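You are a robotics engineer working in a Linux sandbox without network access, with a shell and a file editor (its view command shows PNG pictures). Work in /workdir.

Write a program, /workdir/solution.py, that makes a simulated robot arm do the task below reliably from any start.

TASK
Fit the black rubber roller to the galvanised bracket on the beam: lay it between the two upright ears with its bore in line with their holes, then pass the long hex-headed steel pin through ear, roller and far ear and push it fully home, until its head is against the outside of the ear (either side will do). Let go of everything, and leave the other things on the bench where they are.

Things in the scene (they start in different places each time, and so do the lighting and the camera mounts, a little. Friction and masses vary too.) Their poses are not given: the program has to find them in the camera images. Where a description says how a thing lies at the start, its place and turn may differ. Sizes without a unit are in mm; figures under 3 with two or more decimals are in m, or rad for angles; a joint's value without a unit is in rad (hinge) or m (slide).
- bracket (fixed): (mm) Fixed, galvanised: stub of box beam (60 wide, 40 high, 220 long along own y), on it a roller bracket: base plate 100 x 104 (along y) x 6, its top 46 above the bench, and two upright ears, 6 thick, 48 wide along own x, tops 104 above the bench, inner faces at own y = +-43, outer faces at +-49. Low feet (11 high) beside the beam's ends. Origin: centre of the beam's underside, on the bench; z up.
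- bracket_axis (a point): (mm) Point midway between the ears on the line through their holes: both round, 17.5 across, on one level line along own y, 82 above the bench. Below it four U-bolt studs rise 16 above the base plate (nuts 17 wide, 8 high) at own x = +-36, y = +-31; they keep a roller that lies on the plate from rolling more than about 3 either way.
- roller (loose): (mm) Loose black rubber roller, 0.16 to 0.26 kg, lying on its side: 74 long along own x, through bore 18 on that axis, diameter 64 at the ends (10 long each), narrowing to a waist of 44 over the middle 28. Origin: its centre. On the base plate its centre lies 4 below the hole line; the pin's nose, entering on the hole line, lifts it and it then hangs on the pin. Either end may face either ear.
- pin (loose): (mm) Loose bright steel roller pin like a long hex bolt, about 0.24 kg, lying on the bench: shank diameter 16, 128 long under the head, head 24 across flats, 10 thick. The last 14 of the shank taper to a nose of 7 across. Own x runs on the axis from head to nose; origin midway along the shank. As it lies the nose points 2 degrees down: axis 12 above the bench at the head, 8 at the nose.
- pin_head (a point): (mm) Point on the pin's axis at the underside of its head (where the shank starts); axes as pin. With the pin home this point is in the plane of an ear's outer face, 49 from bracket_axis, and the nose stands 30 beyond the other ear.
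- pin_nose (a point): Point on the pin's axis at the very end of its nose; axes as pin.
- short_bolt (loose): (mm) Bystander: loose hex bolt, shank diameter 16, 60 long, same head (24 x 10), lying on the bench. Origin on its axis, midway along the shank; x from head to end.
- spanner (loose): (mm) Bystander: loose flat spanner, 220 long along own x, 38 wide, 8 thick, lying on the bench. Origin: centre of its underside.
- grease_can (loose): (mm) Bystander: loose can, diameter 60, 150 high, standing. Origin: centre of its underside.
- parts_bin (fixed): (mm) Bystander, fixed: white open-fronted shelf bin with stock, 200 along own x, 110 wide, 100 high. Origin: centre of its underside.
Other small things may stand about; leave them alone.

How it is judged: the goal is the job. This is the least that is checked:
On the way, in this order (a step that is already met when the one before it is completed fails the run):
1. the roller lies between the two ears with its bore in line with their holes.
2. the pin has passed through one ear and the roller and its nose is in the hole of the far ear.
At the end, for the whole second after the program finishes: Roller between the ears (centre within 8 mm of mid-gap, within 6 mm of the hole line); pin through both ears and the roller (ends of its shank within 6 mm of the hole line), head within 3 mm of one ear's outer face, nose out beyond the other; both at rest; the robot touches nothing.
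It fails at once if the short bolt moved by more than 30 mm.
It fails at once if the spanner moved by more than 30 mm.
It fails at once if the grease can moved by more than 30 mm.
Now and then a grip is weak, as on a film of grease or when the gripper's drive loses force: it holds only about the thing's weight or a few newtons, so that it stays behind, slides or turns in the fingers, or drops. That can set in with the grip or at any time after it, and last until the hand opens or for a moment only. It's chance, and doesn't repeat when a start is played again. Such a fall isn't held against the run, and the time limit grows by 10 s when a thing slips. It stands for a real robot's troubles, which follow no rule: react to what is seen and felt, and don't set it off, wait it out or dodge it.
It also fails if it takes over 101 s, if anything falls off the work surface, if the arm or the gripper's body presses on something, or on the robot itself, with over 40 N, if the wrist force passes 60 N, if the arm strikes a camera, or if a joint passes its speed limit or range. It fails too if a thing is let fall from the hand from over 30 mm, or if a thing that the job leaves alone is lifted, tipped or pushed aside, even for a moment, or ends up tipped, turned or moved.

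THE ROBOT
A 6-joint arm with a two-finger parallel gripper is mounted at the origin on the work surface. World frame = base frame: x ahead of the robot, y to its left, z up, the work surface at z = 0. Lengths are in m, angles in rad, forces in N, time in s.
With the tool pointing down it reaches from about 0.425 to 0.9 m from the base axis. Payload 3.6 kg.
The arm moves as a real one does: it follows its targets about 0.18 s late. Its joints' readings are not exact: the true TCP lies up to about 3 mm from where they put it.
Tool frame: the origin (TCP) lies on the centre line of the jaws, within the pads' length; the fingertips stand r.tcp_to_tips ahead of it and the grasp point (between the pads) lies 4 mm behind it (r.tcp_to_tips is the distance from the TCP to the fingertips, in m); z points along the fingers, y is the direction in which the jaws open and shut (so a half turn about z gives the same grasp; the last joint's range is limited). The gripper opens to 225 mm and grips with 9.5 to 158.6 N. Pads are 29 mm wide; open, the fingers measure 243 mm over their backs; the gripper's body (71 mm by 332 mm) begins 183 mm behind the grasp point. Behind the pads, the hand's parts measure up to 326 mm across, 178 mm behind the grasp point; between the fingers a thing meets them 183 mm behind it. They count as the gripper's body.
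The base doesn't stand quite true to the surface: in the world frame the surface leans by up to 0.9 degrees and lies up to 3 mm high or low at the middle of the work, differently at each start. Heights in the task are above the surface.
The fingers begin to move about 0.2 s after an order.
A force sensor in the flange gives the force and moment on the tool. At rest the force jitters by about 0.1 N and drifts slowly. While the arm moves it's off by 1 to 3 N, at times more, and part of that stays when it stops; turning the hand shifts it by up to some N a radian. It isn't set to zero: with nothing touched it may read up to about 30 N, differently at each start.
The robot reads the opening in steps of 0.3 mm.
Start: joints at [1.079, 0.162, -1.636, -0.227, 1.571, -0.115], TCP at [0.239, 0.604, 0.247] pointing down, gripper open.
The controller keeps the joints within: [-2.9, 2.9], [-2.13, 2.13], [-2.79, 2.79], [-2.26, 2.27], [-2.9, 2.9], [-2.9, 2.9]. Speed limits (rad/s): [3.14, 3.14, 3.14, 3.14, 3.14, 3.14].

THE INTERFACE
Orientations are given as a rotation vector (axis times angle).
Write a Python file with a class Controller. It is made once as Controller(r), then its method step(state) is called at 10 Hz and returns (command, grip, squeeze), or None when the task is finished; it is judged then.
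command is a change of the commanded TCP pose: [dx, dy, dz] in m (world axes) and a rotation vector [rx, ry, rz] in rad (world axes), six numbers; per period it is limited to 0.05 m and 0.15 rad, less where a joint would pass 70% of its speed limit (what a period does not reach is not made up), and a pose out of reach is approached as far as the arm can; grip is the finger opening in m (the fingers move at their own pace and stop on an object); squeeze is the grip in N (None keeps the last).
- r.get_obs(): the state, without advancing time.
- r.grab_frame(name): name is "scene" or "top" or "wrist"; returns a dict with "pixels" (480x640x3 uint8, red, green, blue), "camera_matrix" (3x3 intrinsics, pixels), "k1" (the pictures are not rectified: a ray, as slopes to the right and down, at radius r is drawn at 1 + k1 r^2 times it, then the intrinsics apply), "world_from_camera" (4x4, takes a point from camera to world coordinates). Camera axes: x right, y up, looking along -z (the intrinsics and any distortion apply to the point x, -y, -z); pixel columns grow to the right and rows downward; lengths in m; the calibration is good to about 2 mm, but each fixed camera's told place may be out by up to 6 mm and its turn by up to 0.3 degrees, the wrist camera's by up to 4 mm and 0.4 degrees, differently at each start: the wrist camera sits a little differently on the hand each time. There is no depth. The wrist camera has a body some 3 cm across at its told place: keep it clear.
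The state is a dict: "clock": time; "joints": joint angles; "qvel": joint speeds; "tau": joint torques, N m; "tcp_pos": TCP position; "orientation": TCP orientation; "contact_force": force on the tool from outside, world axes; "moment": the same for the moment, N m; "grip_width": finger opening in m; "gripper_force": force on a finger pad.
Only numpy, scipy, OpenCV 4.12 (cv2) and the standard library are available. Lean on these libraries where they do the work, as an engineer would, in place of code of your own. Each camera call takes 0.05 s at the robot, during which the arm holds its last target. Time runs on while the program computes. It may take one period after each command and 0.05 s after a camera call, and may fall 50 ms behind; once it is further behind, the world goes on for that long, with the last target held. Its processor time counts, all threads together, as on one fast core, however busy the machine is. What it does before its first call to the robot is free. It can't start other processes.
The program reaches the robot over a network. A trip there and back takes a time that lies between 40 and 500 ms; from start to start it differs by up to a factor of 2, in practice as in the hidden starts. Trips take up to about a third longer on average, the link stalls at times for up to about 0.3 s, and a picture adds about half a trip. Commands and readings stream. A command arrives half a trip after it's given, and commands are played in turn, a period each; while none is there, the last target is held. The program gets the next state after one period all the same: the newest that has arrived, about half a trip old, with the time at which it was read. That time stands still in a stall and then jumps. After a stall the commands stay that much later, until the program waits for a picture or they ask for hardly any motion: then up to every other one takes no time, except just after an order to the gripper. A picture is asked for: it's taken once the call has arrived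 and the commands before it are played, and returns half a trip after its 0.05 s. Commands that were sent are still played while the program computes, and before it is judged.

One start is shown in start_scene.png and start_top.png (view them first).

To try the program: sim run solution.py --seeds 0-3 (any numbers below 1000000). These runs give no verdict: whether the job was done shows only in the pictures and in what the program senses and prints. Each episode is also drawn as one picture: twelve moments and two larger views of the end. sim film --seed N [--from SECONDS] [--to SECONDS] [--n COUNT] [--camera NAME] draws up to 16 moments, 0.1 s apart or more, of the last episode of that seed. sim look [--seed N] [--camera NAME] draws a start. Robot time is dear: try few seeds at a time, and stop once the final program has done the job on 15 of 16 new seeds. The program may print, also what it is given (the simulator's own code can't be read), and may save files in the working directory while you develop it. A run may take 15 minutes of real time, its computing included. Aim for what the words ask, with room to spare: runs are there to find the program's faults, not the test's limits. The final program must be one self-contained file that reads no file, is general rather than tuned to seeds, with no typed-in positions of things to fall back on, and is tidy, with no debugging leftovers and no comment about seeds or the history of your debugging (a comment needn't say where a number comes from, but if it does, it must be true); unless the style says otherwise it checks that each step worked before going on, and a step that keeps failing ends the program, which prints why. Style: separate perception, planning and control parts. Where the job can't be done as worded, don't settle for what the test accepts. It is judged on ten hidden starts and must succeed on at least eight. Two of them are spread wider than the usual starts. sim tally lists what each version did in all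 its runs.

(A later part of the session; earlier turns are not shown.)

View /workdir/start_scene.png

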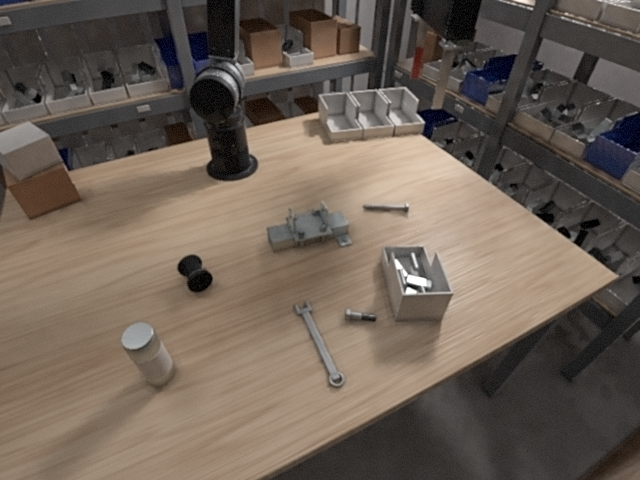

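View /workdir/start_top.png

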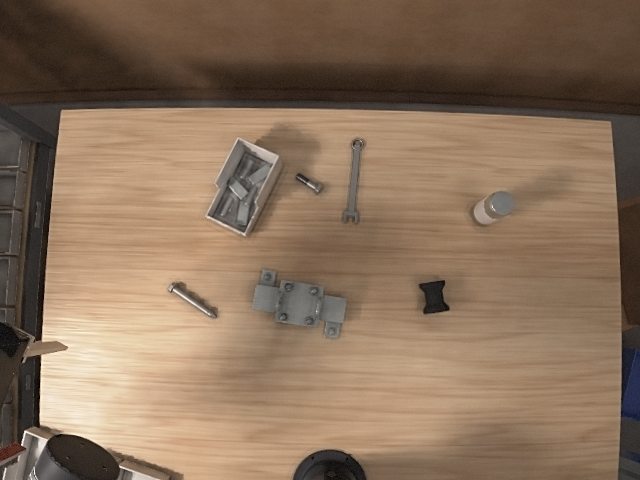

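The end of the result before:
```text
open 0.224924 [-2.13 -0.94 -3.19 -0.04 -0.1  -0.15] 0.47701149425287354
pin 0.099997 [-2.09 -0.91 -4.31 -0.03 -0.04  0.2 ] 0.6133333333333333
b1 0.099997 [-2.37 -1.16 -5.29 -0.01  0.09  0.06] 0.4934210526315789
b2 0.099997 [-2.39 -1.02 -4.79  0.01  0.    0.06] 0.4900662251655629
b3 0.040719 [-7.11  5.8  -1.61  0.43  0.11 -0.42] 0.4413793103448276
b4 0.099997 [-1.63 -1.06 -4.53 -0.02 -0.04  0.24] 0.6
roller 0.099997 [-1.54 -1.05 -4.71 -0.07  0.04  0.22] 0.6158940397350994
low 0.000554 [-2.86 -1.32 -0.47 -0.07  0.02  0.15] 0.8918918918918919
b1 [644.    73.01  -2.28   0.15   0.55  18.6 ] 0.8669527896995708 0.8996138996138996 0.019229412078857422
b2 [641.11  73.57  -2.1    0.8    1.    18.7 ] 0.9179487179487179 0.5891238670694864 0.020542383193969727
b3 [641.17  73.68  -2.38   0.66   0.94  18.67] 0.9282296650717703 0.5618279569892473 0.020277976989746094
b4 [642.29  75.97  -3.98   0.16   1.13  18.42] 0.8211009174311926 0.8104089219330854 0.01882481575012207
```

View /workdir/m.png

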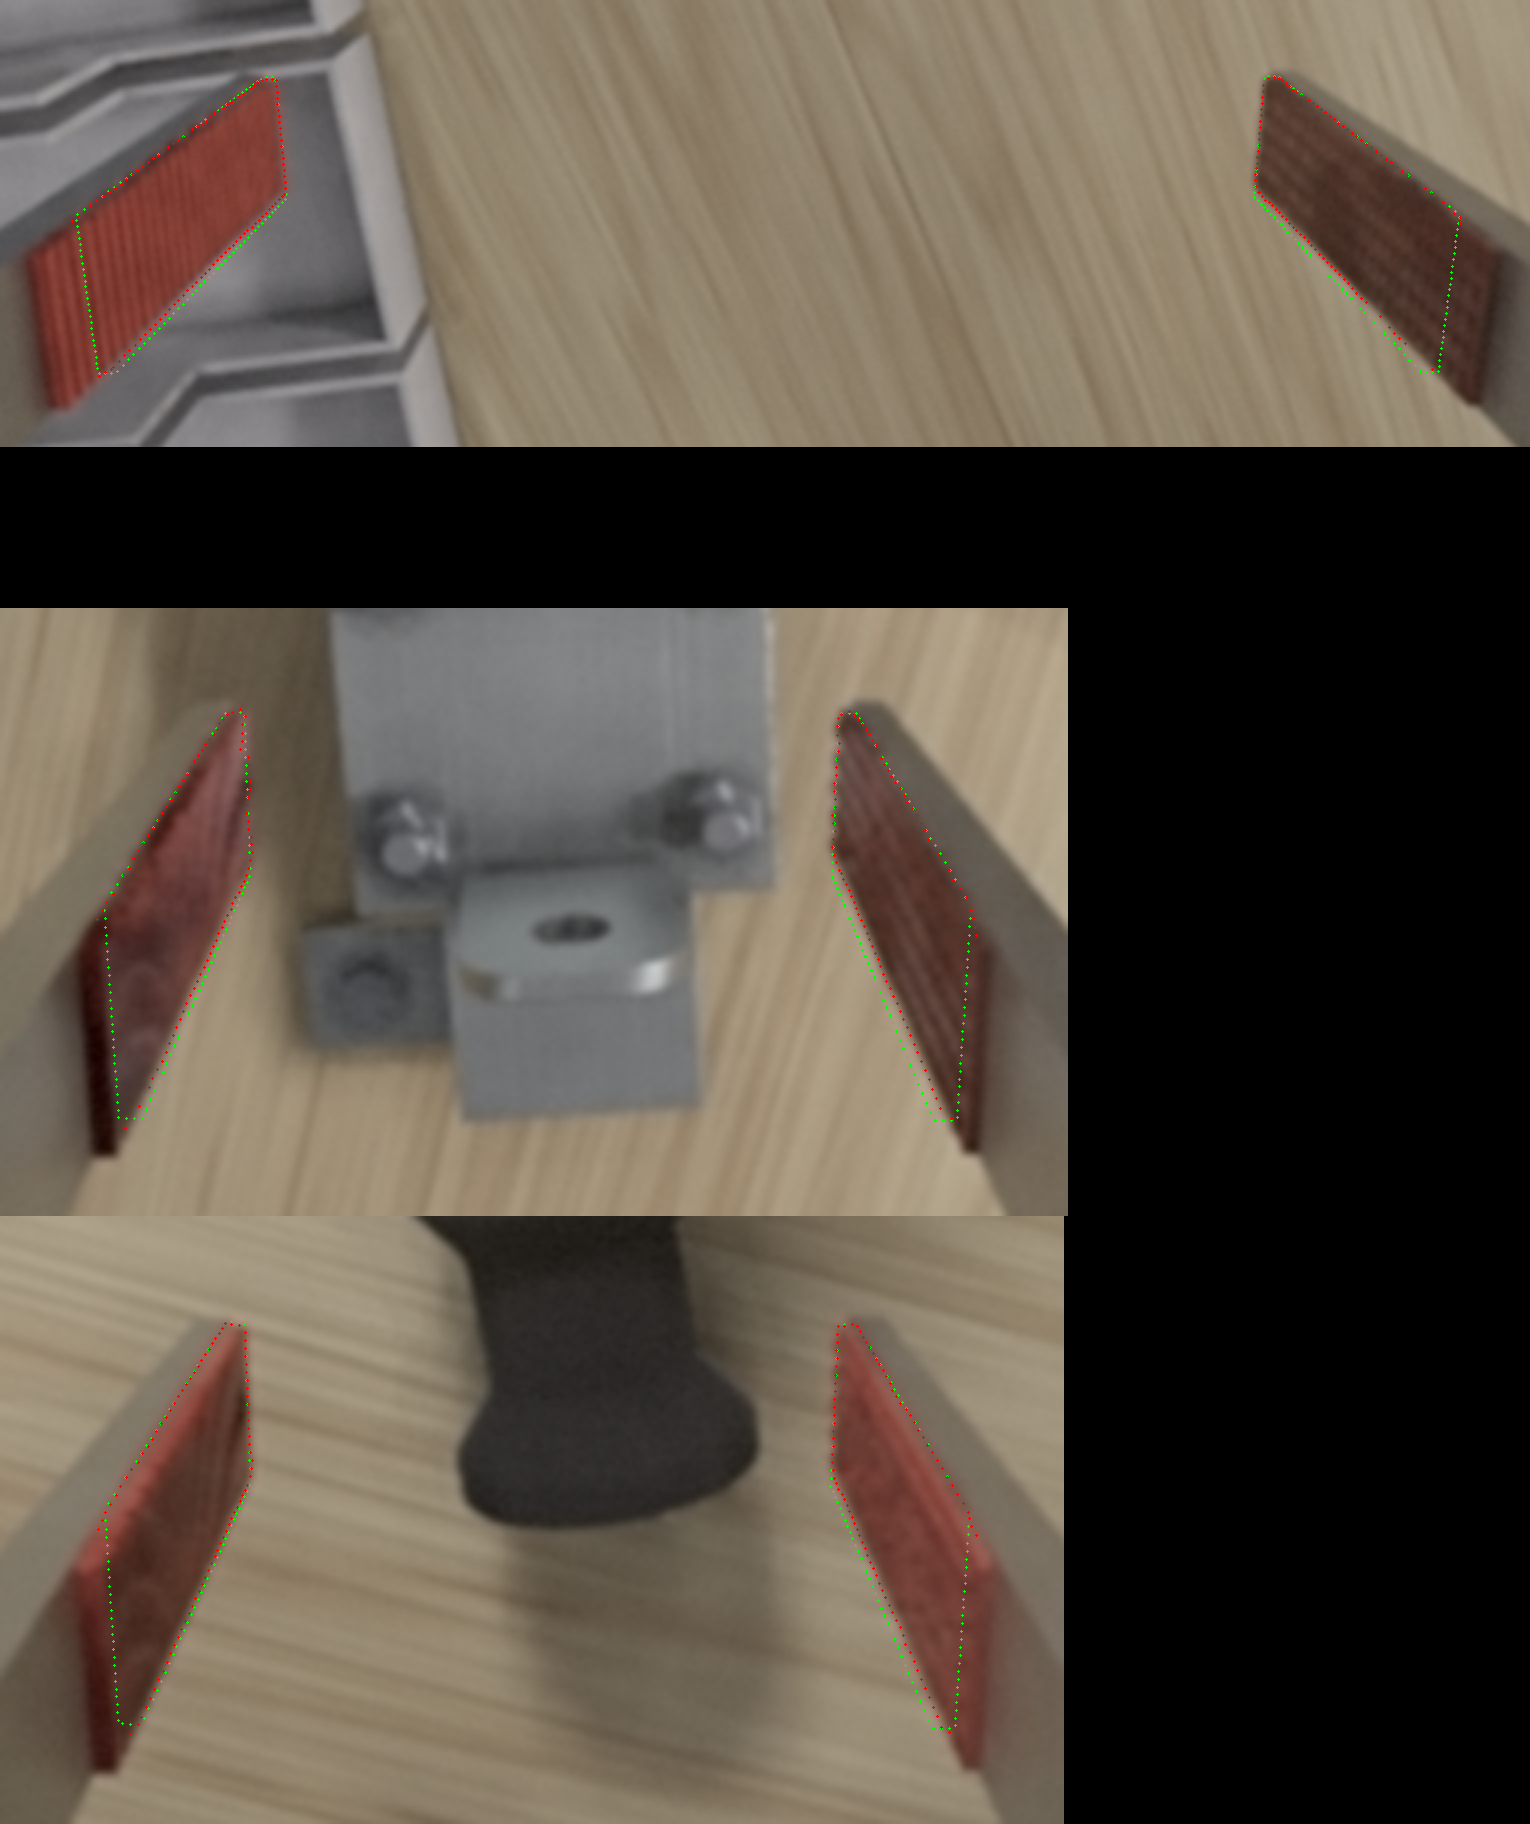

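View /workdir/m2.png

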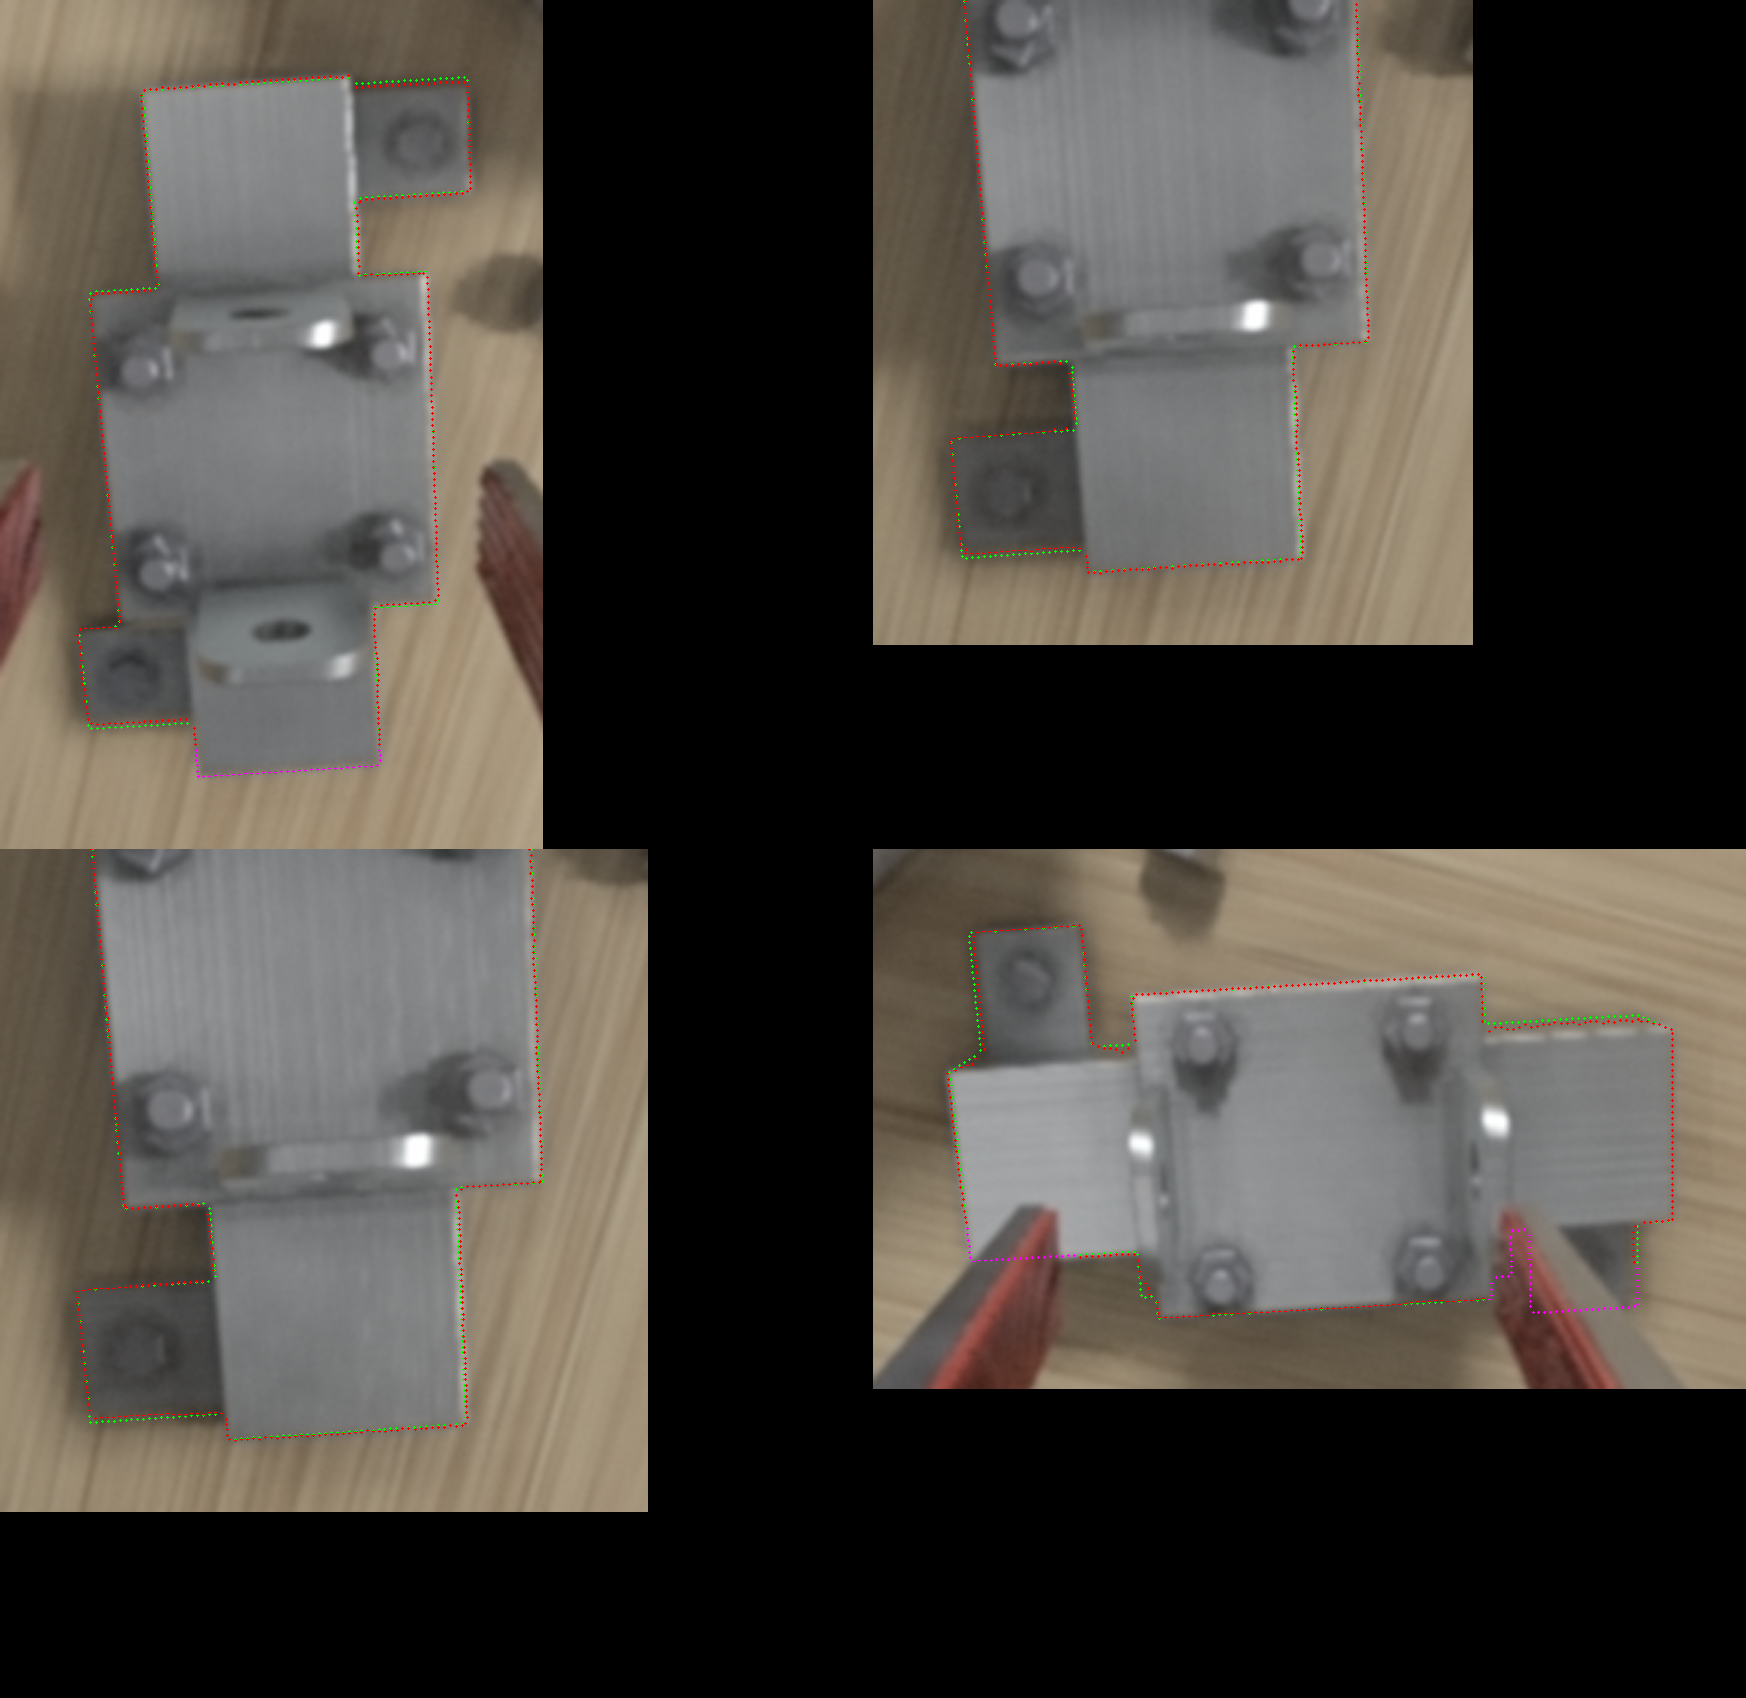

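```bash
cd /workdir; python3 - <<'E'
s=open('src/b_perc.py').read()
s=s.replace('''    signal = 1.25 * colours[..., 1] - colours[..., 0]
    return signal + 100 * 0, signal > -3''','''    red, green = colours[..., 0], colours[..., 1]
    return green - 0.5 * red, green > 0.77 * red''')
open('src/b_perc.py','w').write(s)
E
cat > t2.py <<'E'
from dev import *
L=pickle.load(open('data/p2.pkl','rb'))
W={t:(f,o) for t,c,f,o in L if c=='wrist'}
def shape_fit(build,x0,sig,items,contrast,reaches):
    # build(x,item)->(model,T); finite differences on the piece corners
    x=np.array(x0,float)
    for reach in reaches:
        A=[];b=[]
        for it in items:
            v=it[0]; m,T=build(x,it); p,uv,n=outline(m,T,v,2); e,f,s=find_edges(v,uv,n,reach,contrast)
            uv,n,e=uv[f],n[f],e[f]; J=[]
            from scipy.spatial import cKDTree
            def sd(x):
                m,T=build(x,it); _,u2,n2=outline(m,T,v,0.25); i=cKDTree(np.c_[u2,n2*5]).query(np.c_[uv,n*5])[1]; return ((u2[i]-uv)*n).sum(1)
            d0=sd(x)
            for k in range(len(x)):
                y=x.copy();y[k]+=0.3; J.append((sd(y)-d0)/0.3)
            A.append(np.array(J).T);b.append(e)
        A=np.vstack(A);b=np.concatenate(b)
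        dx=least_squares(lambda d:np.r_[np.arcsinh((A@d-b)/reach*8)/2,(x+d-x0)/sig],np.zeros(len(x))).x; x+=dx
        print(x.round(2),np.median(abs(A@dx-b)).round(3),len(b))
    return x
if __name__=='__main__':
    def build(x,it):
        h=it[2]*500+x[6]
        return [box((-x[7],x[7]),(s*h,s*(h+x[8])),(8,x[9])) for s in(-1,1)], it[1]@pose(x[:3]*1e-3,x[3:6]*1e-2)
    items=[(View(f),pose(o['tcp_pos'],o['orientation']),o['grip_width']) for t,(f,o) in W.items() if t!='b3']
    x=shape_fit(build,[-2,-1,-3,0,0,0,0,14.5,3,-88],np.array([3,3,3,.4,.4,.4,2,2,2,10]),items,pad_contrast,(6,4,3,2,2))
    tile([draw(it[0],*build(x,it),k=3,contrast=pad_contrast) for it in items[:3]],1)
    H=items[0][1]; C=items[0][0].world_from_camera
    E=inverse(C)@H@inverse(pose(x[:3]*1e-3,x[3:6]*1e-2))@inverse(H)@C
    items=[]
    for i,t in enumerate(('b1','b2','b3','b4')):
        f,o=W[t]; H=pose(o['tcp_pos'],o['orientation']); v=View(f,E); v.hide(hand_model(o['grip_width']),H)
        r=fit_outline(BRACKET,pose((.6396,.0851,0),(0,0,np.radians(18))),[v],[.01,.01,.005,.01,.01,.1],(12,6,3,2,2)); print(t,show(r.pose)); items.append((v,r.pose,i))
    def build(x,it):
        c=x[0]; q=x[8+6*it[2]:14+6*it[2]]
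        beam=np.vstack([box((-30,30),(-110,110),(c,40-c)),box((c-30,30-c),(-110,110),(0,40))])
        return [beam,box((-50,50),(-52,52),(40,46)),box((30,x[1]),(x[2],x[3]),(0,x[4])),box((-30,-x[1]),(-x[2],-x[3]),(0,x[4]))],it[1]@pose(q[:3]*1e-3,q[3:]*1e-2)
    x=shape_fit(build,[1.5,70,72,106,4,0,0,0]+[0]*24,np.array([3]*8+[3,3,3,1,1,1]*4),items,bench_contrast,(3,2,2))
    for it in items: print(show(build(x,it)[1]))
E
python3 t2.py
```

View /workdir/m.png

```text
[ -1.11  -1.03  -2.81  -0.17  -0.2   -0.62   0.29  13.43   2.67 -92.75] 0.357 1627
[ -1.09  -1.04  -2.58  -0.16  -0.2   -0.64   0.33  13.45   2.59 -93.3 ] 0.372 1665
[ -1.11  -1.04  -2.44  -0.16  -0.21  -0.64   0.35  13.47   2.56 -93.45] 0.352 1656
[ -1.12  -1.04  -2.35  -0.17  -0.2   -0.64   0.37  13.49   2.53 -93.46] 0.202 1629
[ -1.12  -1.03  -2.32  -0.17  -0.19  -0.64   0.38  13.5    2.52 -93.46] 0.202 1627
b1 [644.34  74.54  -4.6    0.19   0.59  18.24]
b2 [642.56  75.35  -4.14   0.86   1.04  18.34]
b3 [642.71  75.39  -4.39   0.7    0.98  18.31]
b4 [643.78  75.59  -6.29   0.32   1.06  18.04]
[ -1.82  70.3   71.29 105.4    5.21  -0.    -0.     0.    -0.23   0.27   0.03   0.24   0.64   0.14   0.03  -0.47  -0.5   -0.92  -0.11   0.11   0.03  -0.53  -0.56  -0.98  -0.19   0.13   0.07   0.21
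   0.49   0.19   0.17   0.3 ] 0.153 1274
[ -0.87  70.31  71.15 105.27   5.43  -0.    -0.    -0.    -0.26   0.33  -0.02   0.35   0.85   0.13  -0.01  -0.57  -0.73  -0.97  -0.02   0.12   0.02  -0.63  -0.74  -1.12  -0.13   0.14   0.27   0.18
   0.81   0.24  -0.18   0.45] 0.063 1248
[ -0.55  70.29  71.11 105.16   6.29   0.     0.    -0.    -0.41   0.44  -0.04   1.27   1.23   0.16   0.03  -0.59  -0.83  -1.    -0.12   0.15   0.05  -0.64  -0.86  -1.11  -0.19   0.19   0.17   0.21
   0.79   0.37   0.06   0.41] 0.081 1273
[643.82  74.83  -4.63   0.92   1.29  18.34]
[642.76  74.8   -4.97   0.29   0.97  18.42]
[642.94  74.81  -5.26   0.07   0.87  18.42]
[643.89  75.84  -5.51   0.53   1.09  18.27]
```

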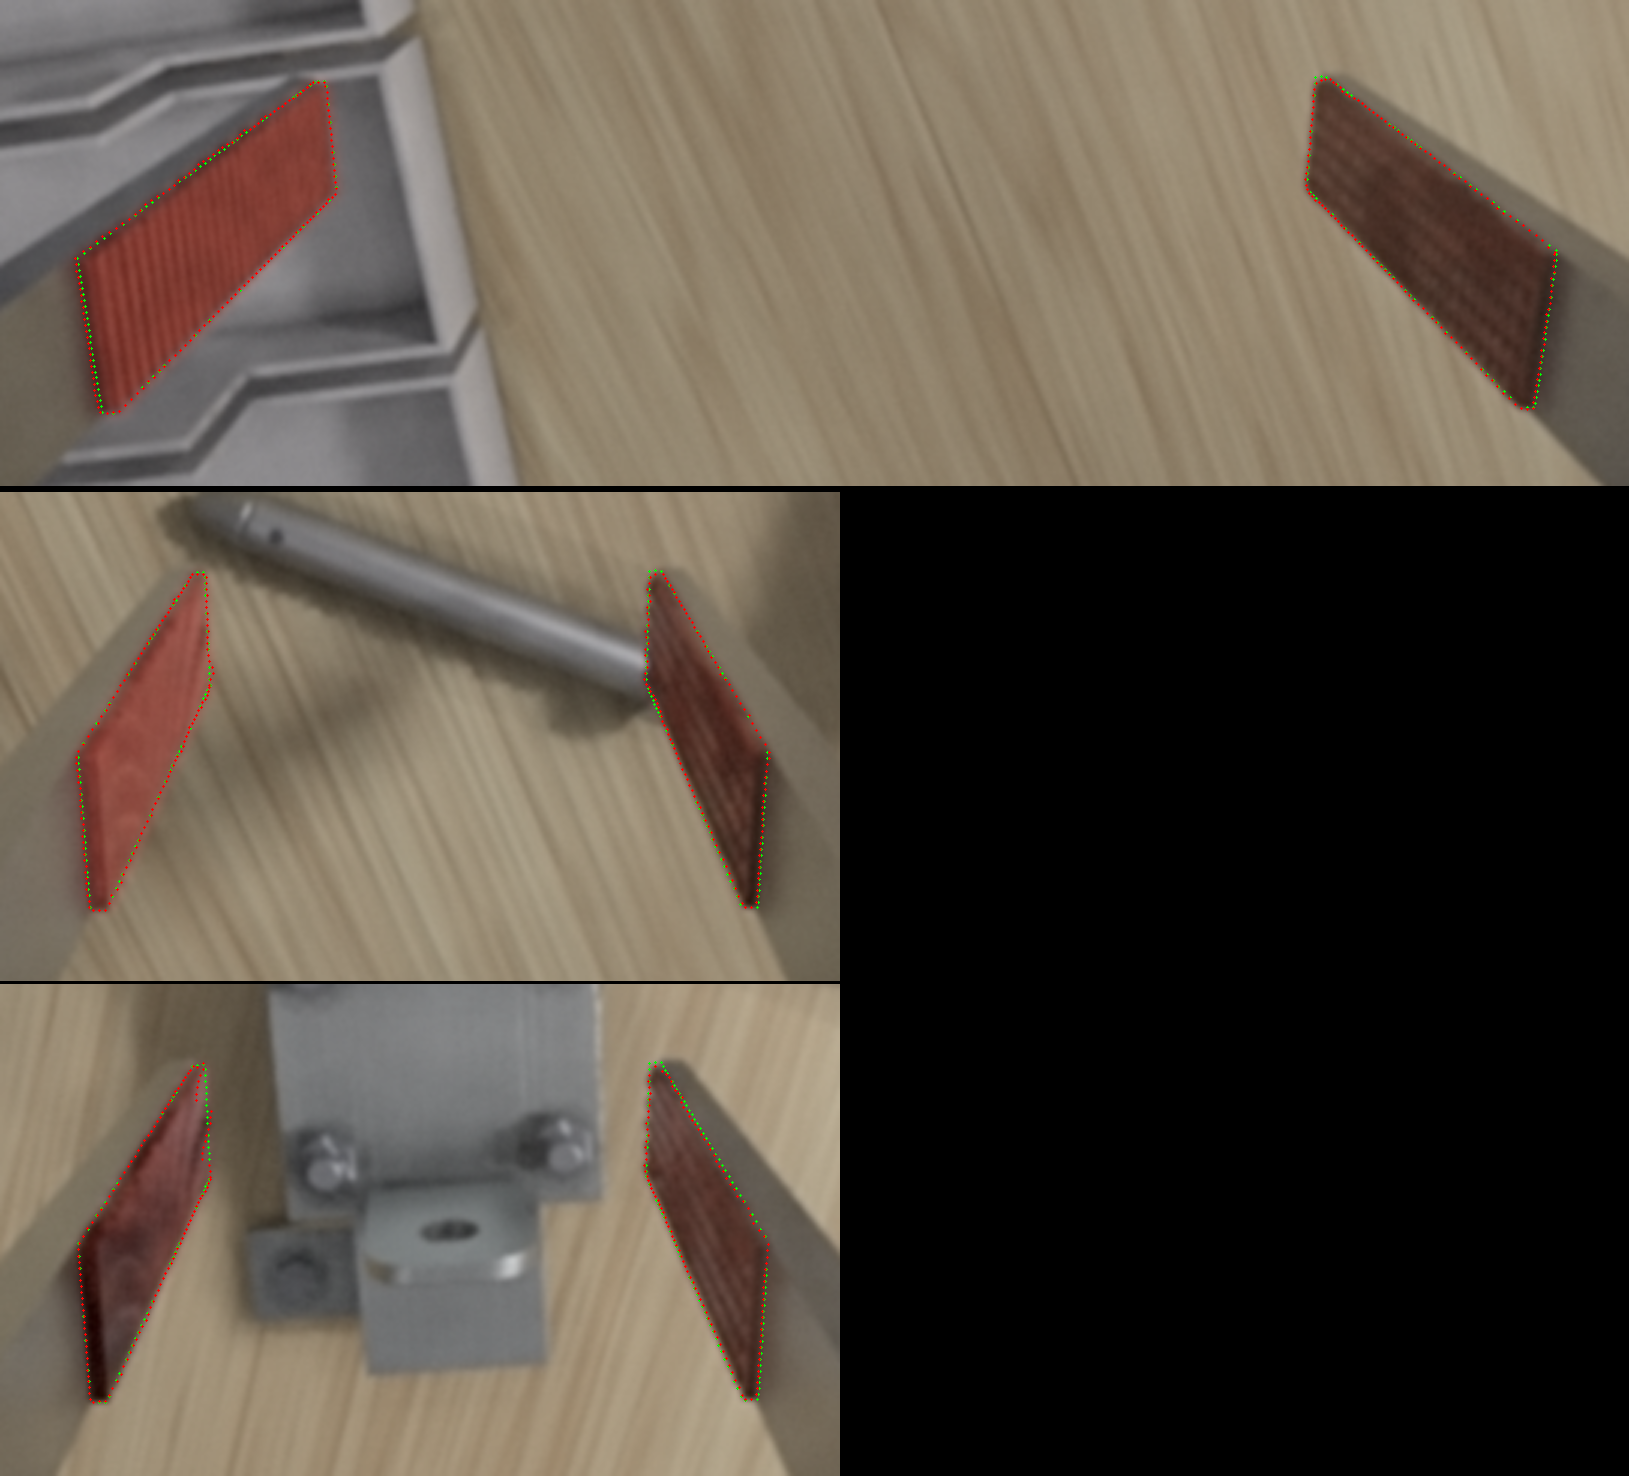

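```bash
cd /workdir; python3 - <<'E'
s=open('src/a_head.py').read()
s=s.replace("box((30, 70), (72, 108), (0, 5)), box((-70, -30), (-108, -72), (0, 5))]","box((30, 70), (71, 105), (0, 5)), box((-70, -30), (-105, -71), (0, 5))]")
s=s.replace("PAD = dict(x=(-14.5, 14.5), z=(8, -77), thick=3.0, gap=0.0)\n","")
s=s.replace('''    half = opening / MM / 2 + PAD['gap']
    return [box(PAD['x'], (s * half, s * (half + PAD['thick'])), PAD['z']) for s in (-1, 1)]''','''    half = opening / MM / 2
    return [box((-13.5, 13.5), (s * (half + 0.35), s * (half + 2.9)), (8, -93.5)) for s in (-1, 1)]''')
s=s.replace('''    return fingers + [box((0, 40), (-100, 100), (-185, -186))]''','''    slides = [box((0, 37), (s * (half - 1.5), s * 100), (-170, -186)) for s in (-1, 1)]
    return fingers + slides + [box((0, 37), (-100, 100), (-197, -200))]''')
open('src/a_head.py','w').write(s)
s=open('src/b_perc.py').read()
s=s.replace("        self.wood = None\n","")
s=s.replace('''def pad_contrast''','''def rubber_contrast(colours, inside):
    """The same for the edge of black rubber against anything else."""
    def lightness(rgb):
        return 2 * rgb[..., 0] - rgb[..., 2]
    signal = lightness(colours)
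    return signal, signal > 1.35 * np.percentile(lightness(inside), 40) + 8


def pad_contrast''')
s+='''def surroundings(image):
    """The typical value of an 8-bit picture round each pixel, which is that of the bench."""
    small = cv2.medianBlur(cv2.resize(image, None, fx=0.125, fy=0.125, interpolation=cv2.INTER_AREA), 25)
    return cv2.resize(small, image.shape[::-1]).astype(np.float32)


def grey_map(view):
    """For each pixel, 1 where it is greyer than the wood round it and 0 on the wood."""
    warmth = chroma(view.rgb)
    wood = np.maximum(surroundings(np.clip(warmth * 1000, 0, 255).astype(np.uint8)) / 1000, 0.07)
    return np.clip((0.8 - warmth / wood) / 0.3, 0, 1)


def black_map(view):
    """For each pixel, 1 where it is black rubber and 0 on wood, steel and shadows."""
    lightness = 2 * view.rgb[..., 0] - view.rgb[..., 2]
    wood = np.maximum(surroundings(np.clip(lightness, 0, 255).astype(np.uint8)), 90)
    return np.clip((0.55 - lightness / wood) / 0.15, 0, 1)


@dataclass
class Part:
    """How a part looks and how it lies on a level bench."""
    name: str
    model: list
    lying: np.ndarray  # its pose over the origin, heading along x
    outline_height: float
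    headings: int  # how many headings in a half turn the search tries
    pixel_map: object
    contrast: object


BRACKET_PART = Part("bracket", BRACKET, np.eye(4), BEAM_TOP, 24, grey_map, bench_contrast)
ROLLER_PART = Part("roller", ROLLER, shift(z=ROLLER_RADIUS), ROLLER_RADIUS, 12, black_map, rubber_contrast)
PIN_PART = Part("pin", PIN, pose((0, 0, PIN_LYING_HEIGHT), (0, PIN_LYING_PITCH, 0)), PIN_LYING_HEIGHT,
                36, grey_map, bench_contrast)

CELL = 4 * MM
SEARCH_X = np.arange(0.15, 1.1, CELL)
SEARCH_Y = np.arange(-0.8, 0.8, CELL)


def footprint_template(part, heading):
    """A part's plan view as weights: positive on the part, negative on a border round it."""
    half = int(max(np.linalg.norm(p[:, :2], axis=1).max() for p in part.model) / CELL) + 6
    fine = 4
    size = 2 * half + 1
    mask = np.zeros((size * fine, size * fine), np.uint8)
    for piece in part.model:
        cells = (transform(turn(z=heading), piece)[:, :2] / CELL + half + 0.5) * fine - 0.5
        cv2.fillConvexPoly(mask, cv2.convexHull(cells.round().astype(np.int32)), 1)
    distance = cv2.distanceTransform(1 - mask, cv2.DIST_L2, 3) * CELL / fine
    border = (distance > 3 * MM) & (distance < 16 * MM)
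    weights = mask / mask.sum() - border / border.sum()
    return cv2.resize(weights.astype(np.float32), (size, size), interpolation=cv2.INTER_AREA) * fine ** 2


def search(part, view, centre=(0.0, 0.0), radius=0.95, candidates=4):
    """Find a part lying on the bench within radius of centre: the best Fit, or None."""
    xs, ys = (a[np.abs(a - c) < radius + 0.1] for a, c in zip((SEARCH_X, SEARCH_Y), centre))
    x, y = np.meshgrid(xs, ys)
    uv = view.project(np.dstack([x, y, np.full_like(x, part.outline_height)]))
    plan = view.sample(np.where(view.hidden, 0.2, part.pixel_map(view)).astype(np.float32), uv)
    headings = np.arange(part.headings) * np.pi / part.headings
    scores = np.array([cv2.filter2D(plan, -1, footprint_template(part, h)) for h in headings])
    score = scores.max(0) * (np.hypot(x - centre[0], y - centre[1]) < radius) * (np.hypot(x, y) > 0.3)
    best, best_rank = None, 0.0
    for _ in range(candidates):
        peak = np.unravel_index(score.argmax(), score.shape)
        match = score[peak]
        if match < 0.3:
            break
        score[np.hypot(x - x[peak], y - y[peak]) < 0.04] = 0
        heading = headings[scores[:, peak[0], peak[1]].argmax()]
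        fit = refine(part, pose((x[peak], y[peak], 0), (0, 0, heading)) @ part.lying, [view], 3 * MM)
        if fit.support > 0.5 and fit.support + match > best_rank:
            best, best_rank = fit, fit.support + match
            best.match = match
    return best


def refine(part, guess, views, height_spread, reaches=(6, 3, 2)):
    """Fit a lying part to the views; the pin is tried both ways round."""
    guesses = [guess]
    if part is PIN_PART:
        guesses.append(guess @ inverse(part.lying) @ pose((-HEAD_THICKNESS, 0, 0), (0, 0, np.pi)) @ part.lying)
    spread = (0.01, 0.01, height_spread, 0, 0, 0.1)
    return max((fit_outline(part.model, g, views, spread, reaches, part.contrast, 2) for g in guesses),
               key=lambda fit: fit.support)


'''
open('src/b_perc.py','w').write(s)
E
cat > t3.py <<'E'
from dev import *
import time
L=pickle.load(open('data/p2.pkl','rb')); top=L[0][2]
ims=[]
for n in ['start_top.png']+[f'pics/look_{i}.png' for i in range(1,20) if i!=7]:
    f=dict(top); f['pixels']=cv2.imread(n)[...,::-1]; v=View(f); t0=time.time(); out=[]
    im=f['pixels'][...,::-1].copy()
    for part in (BRACKET_PART,ROLLER_PART,PIN_PART):
        r=search(part,v)
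        if r is None: out.append(None); continue
        v.hide(part.model,r.pose); out.append((round(r.support,2),round(float(r.match),2)))
        for q in outline(part.model,r.pose,v,2)[1]: im[int(q[1]+.5),int(q[0]+.5)]=(0,255,0)
    cv2.circle(im,tuple(v.project(transform(r.pose,[[.07,0,0]]))[0].astype(int)),3,(0,0,255),-1)
    print(n,np.array(out).ravel(),round(time.time()-t0,2)); ims.append(im[110:380,110:560])
ims.append((np.dstack([grey_map(v),black_map(v),black_map(v)*0])*255).astype(np.uint8)[110:380,110:560])
tile(ims,4)
d=pickle.load(open('data/probe.pkl','rb'))
tile([(grey_map(View(d[c]))*255).astype(np.uint8)[...,None].repeat(3,2) for c in('top','scene')],2,'m2.png')
E
python3 t3.py
```

View /workdir/m.png

View /workdir/m2.png

```text
start_top.png [0.99 0.91 0.92 0.9  0.92 0.81] 0.55
pics/look_1.png [0.89 0.91 1.   0.92 0.93 0.78] 0.5
pics/look_2.png [0.95 0.88 1.   0.91 0.9  0.81] 0.51
pics/look_3.png [0.98 0.92 0.97 0.9  0.92 0.8 ] 0.51
pics/look_4.png [0.94 0.9  0.97 0.88 0.93 0.79] 0.5
pics/look_5.png [0.88 0.91 1.   0.83 0.87 0.79] 0.51
pics/look_6.png [0.91 0.92 1.   0.9  0.92 0.8 ] 0.51
pics/look_8.png [0.99 0.91 0.98 0.96 0.95 0.8 ] 0.52
pics/look_9.png [0.97 0.93 0.94 0.82 0.89 0.82] 0.51
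pics/look_10.png [0.9  0.9  0.98 0.89 0.92 0.8 ] 0.51
pics/look_11.png [0.99 0.92 1.   0.91 0.94 0.83] 0.51
pics/look_12.png [0.91 0.91 0.94 0.84 0.92 0.83] 0.52
pics/look_13.png [0.99 0.94 1.   0.81 0.9  0.86] 0.5
pics/look_14.png [1.   0.91 1.   0.85 0.92 0.84] 0.52
pics/look_15.png [0.97 0.88 0.83 0.72 0.9  0.85] 0.52
pics/look_16.png [1.   0.93 1.   0.85 0.89 0.85] 0.52
pics/look_17.png [0.9  0.93 0.98 0.91 0.93 0.78] 0.53
pics/look_18.png [0.99 0.93 1.   0.89 0.93 0.78] 0.52
pics/look_19.png [0.99 0.91 1.   0.79 0.94 0.86] 0.52
```

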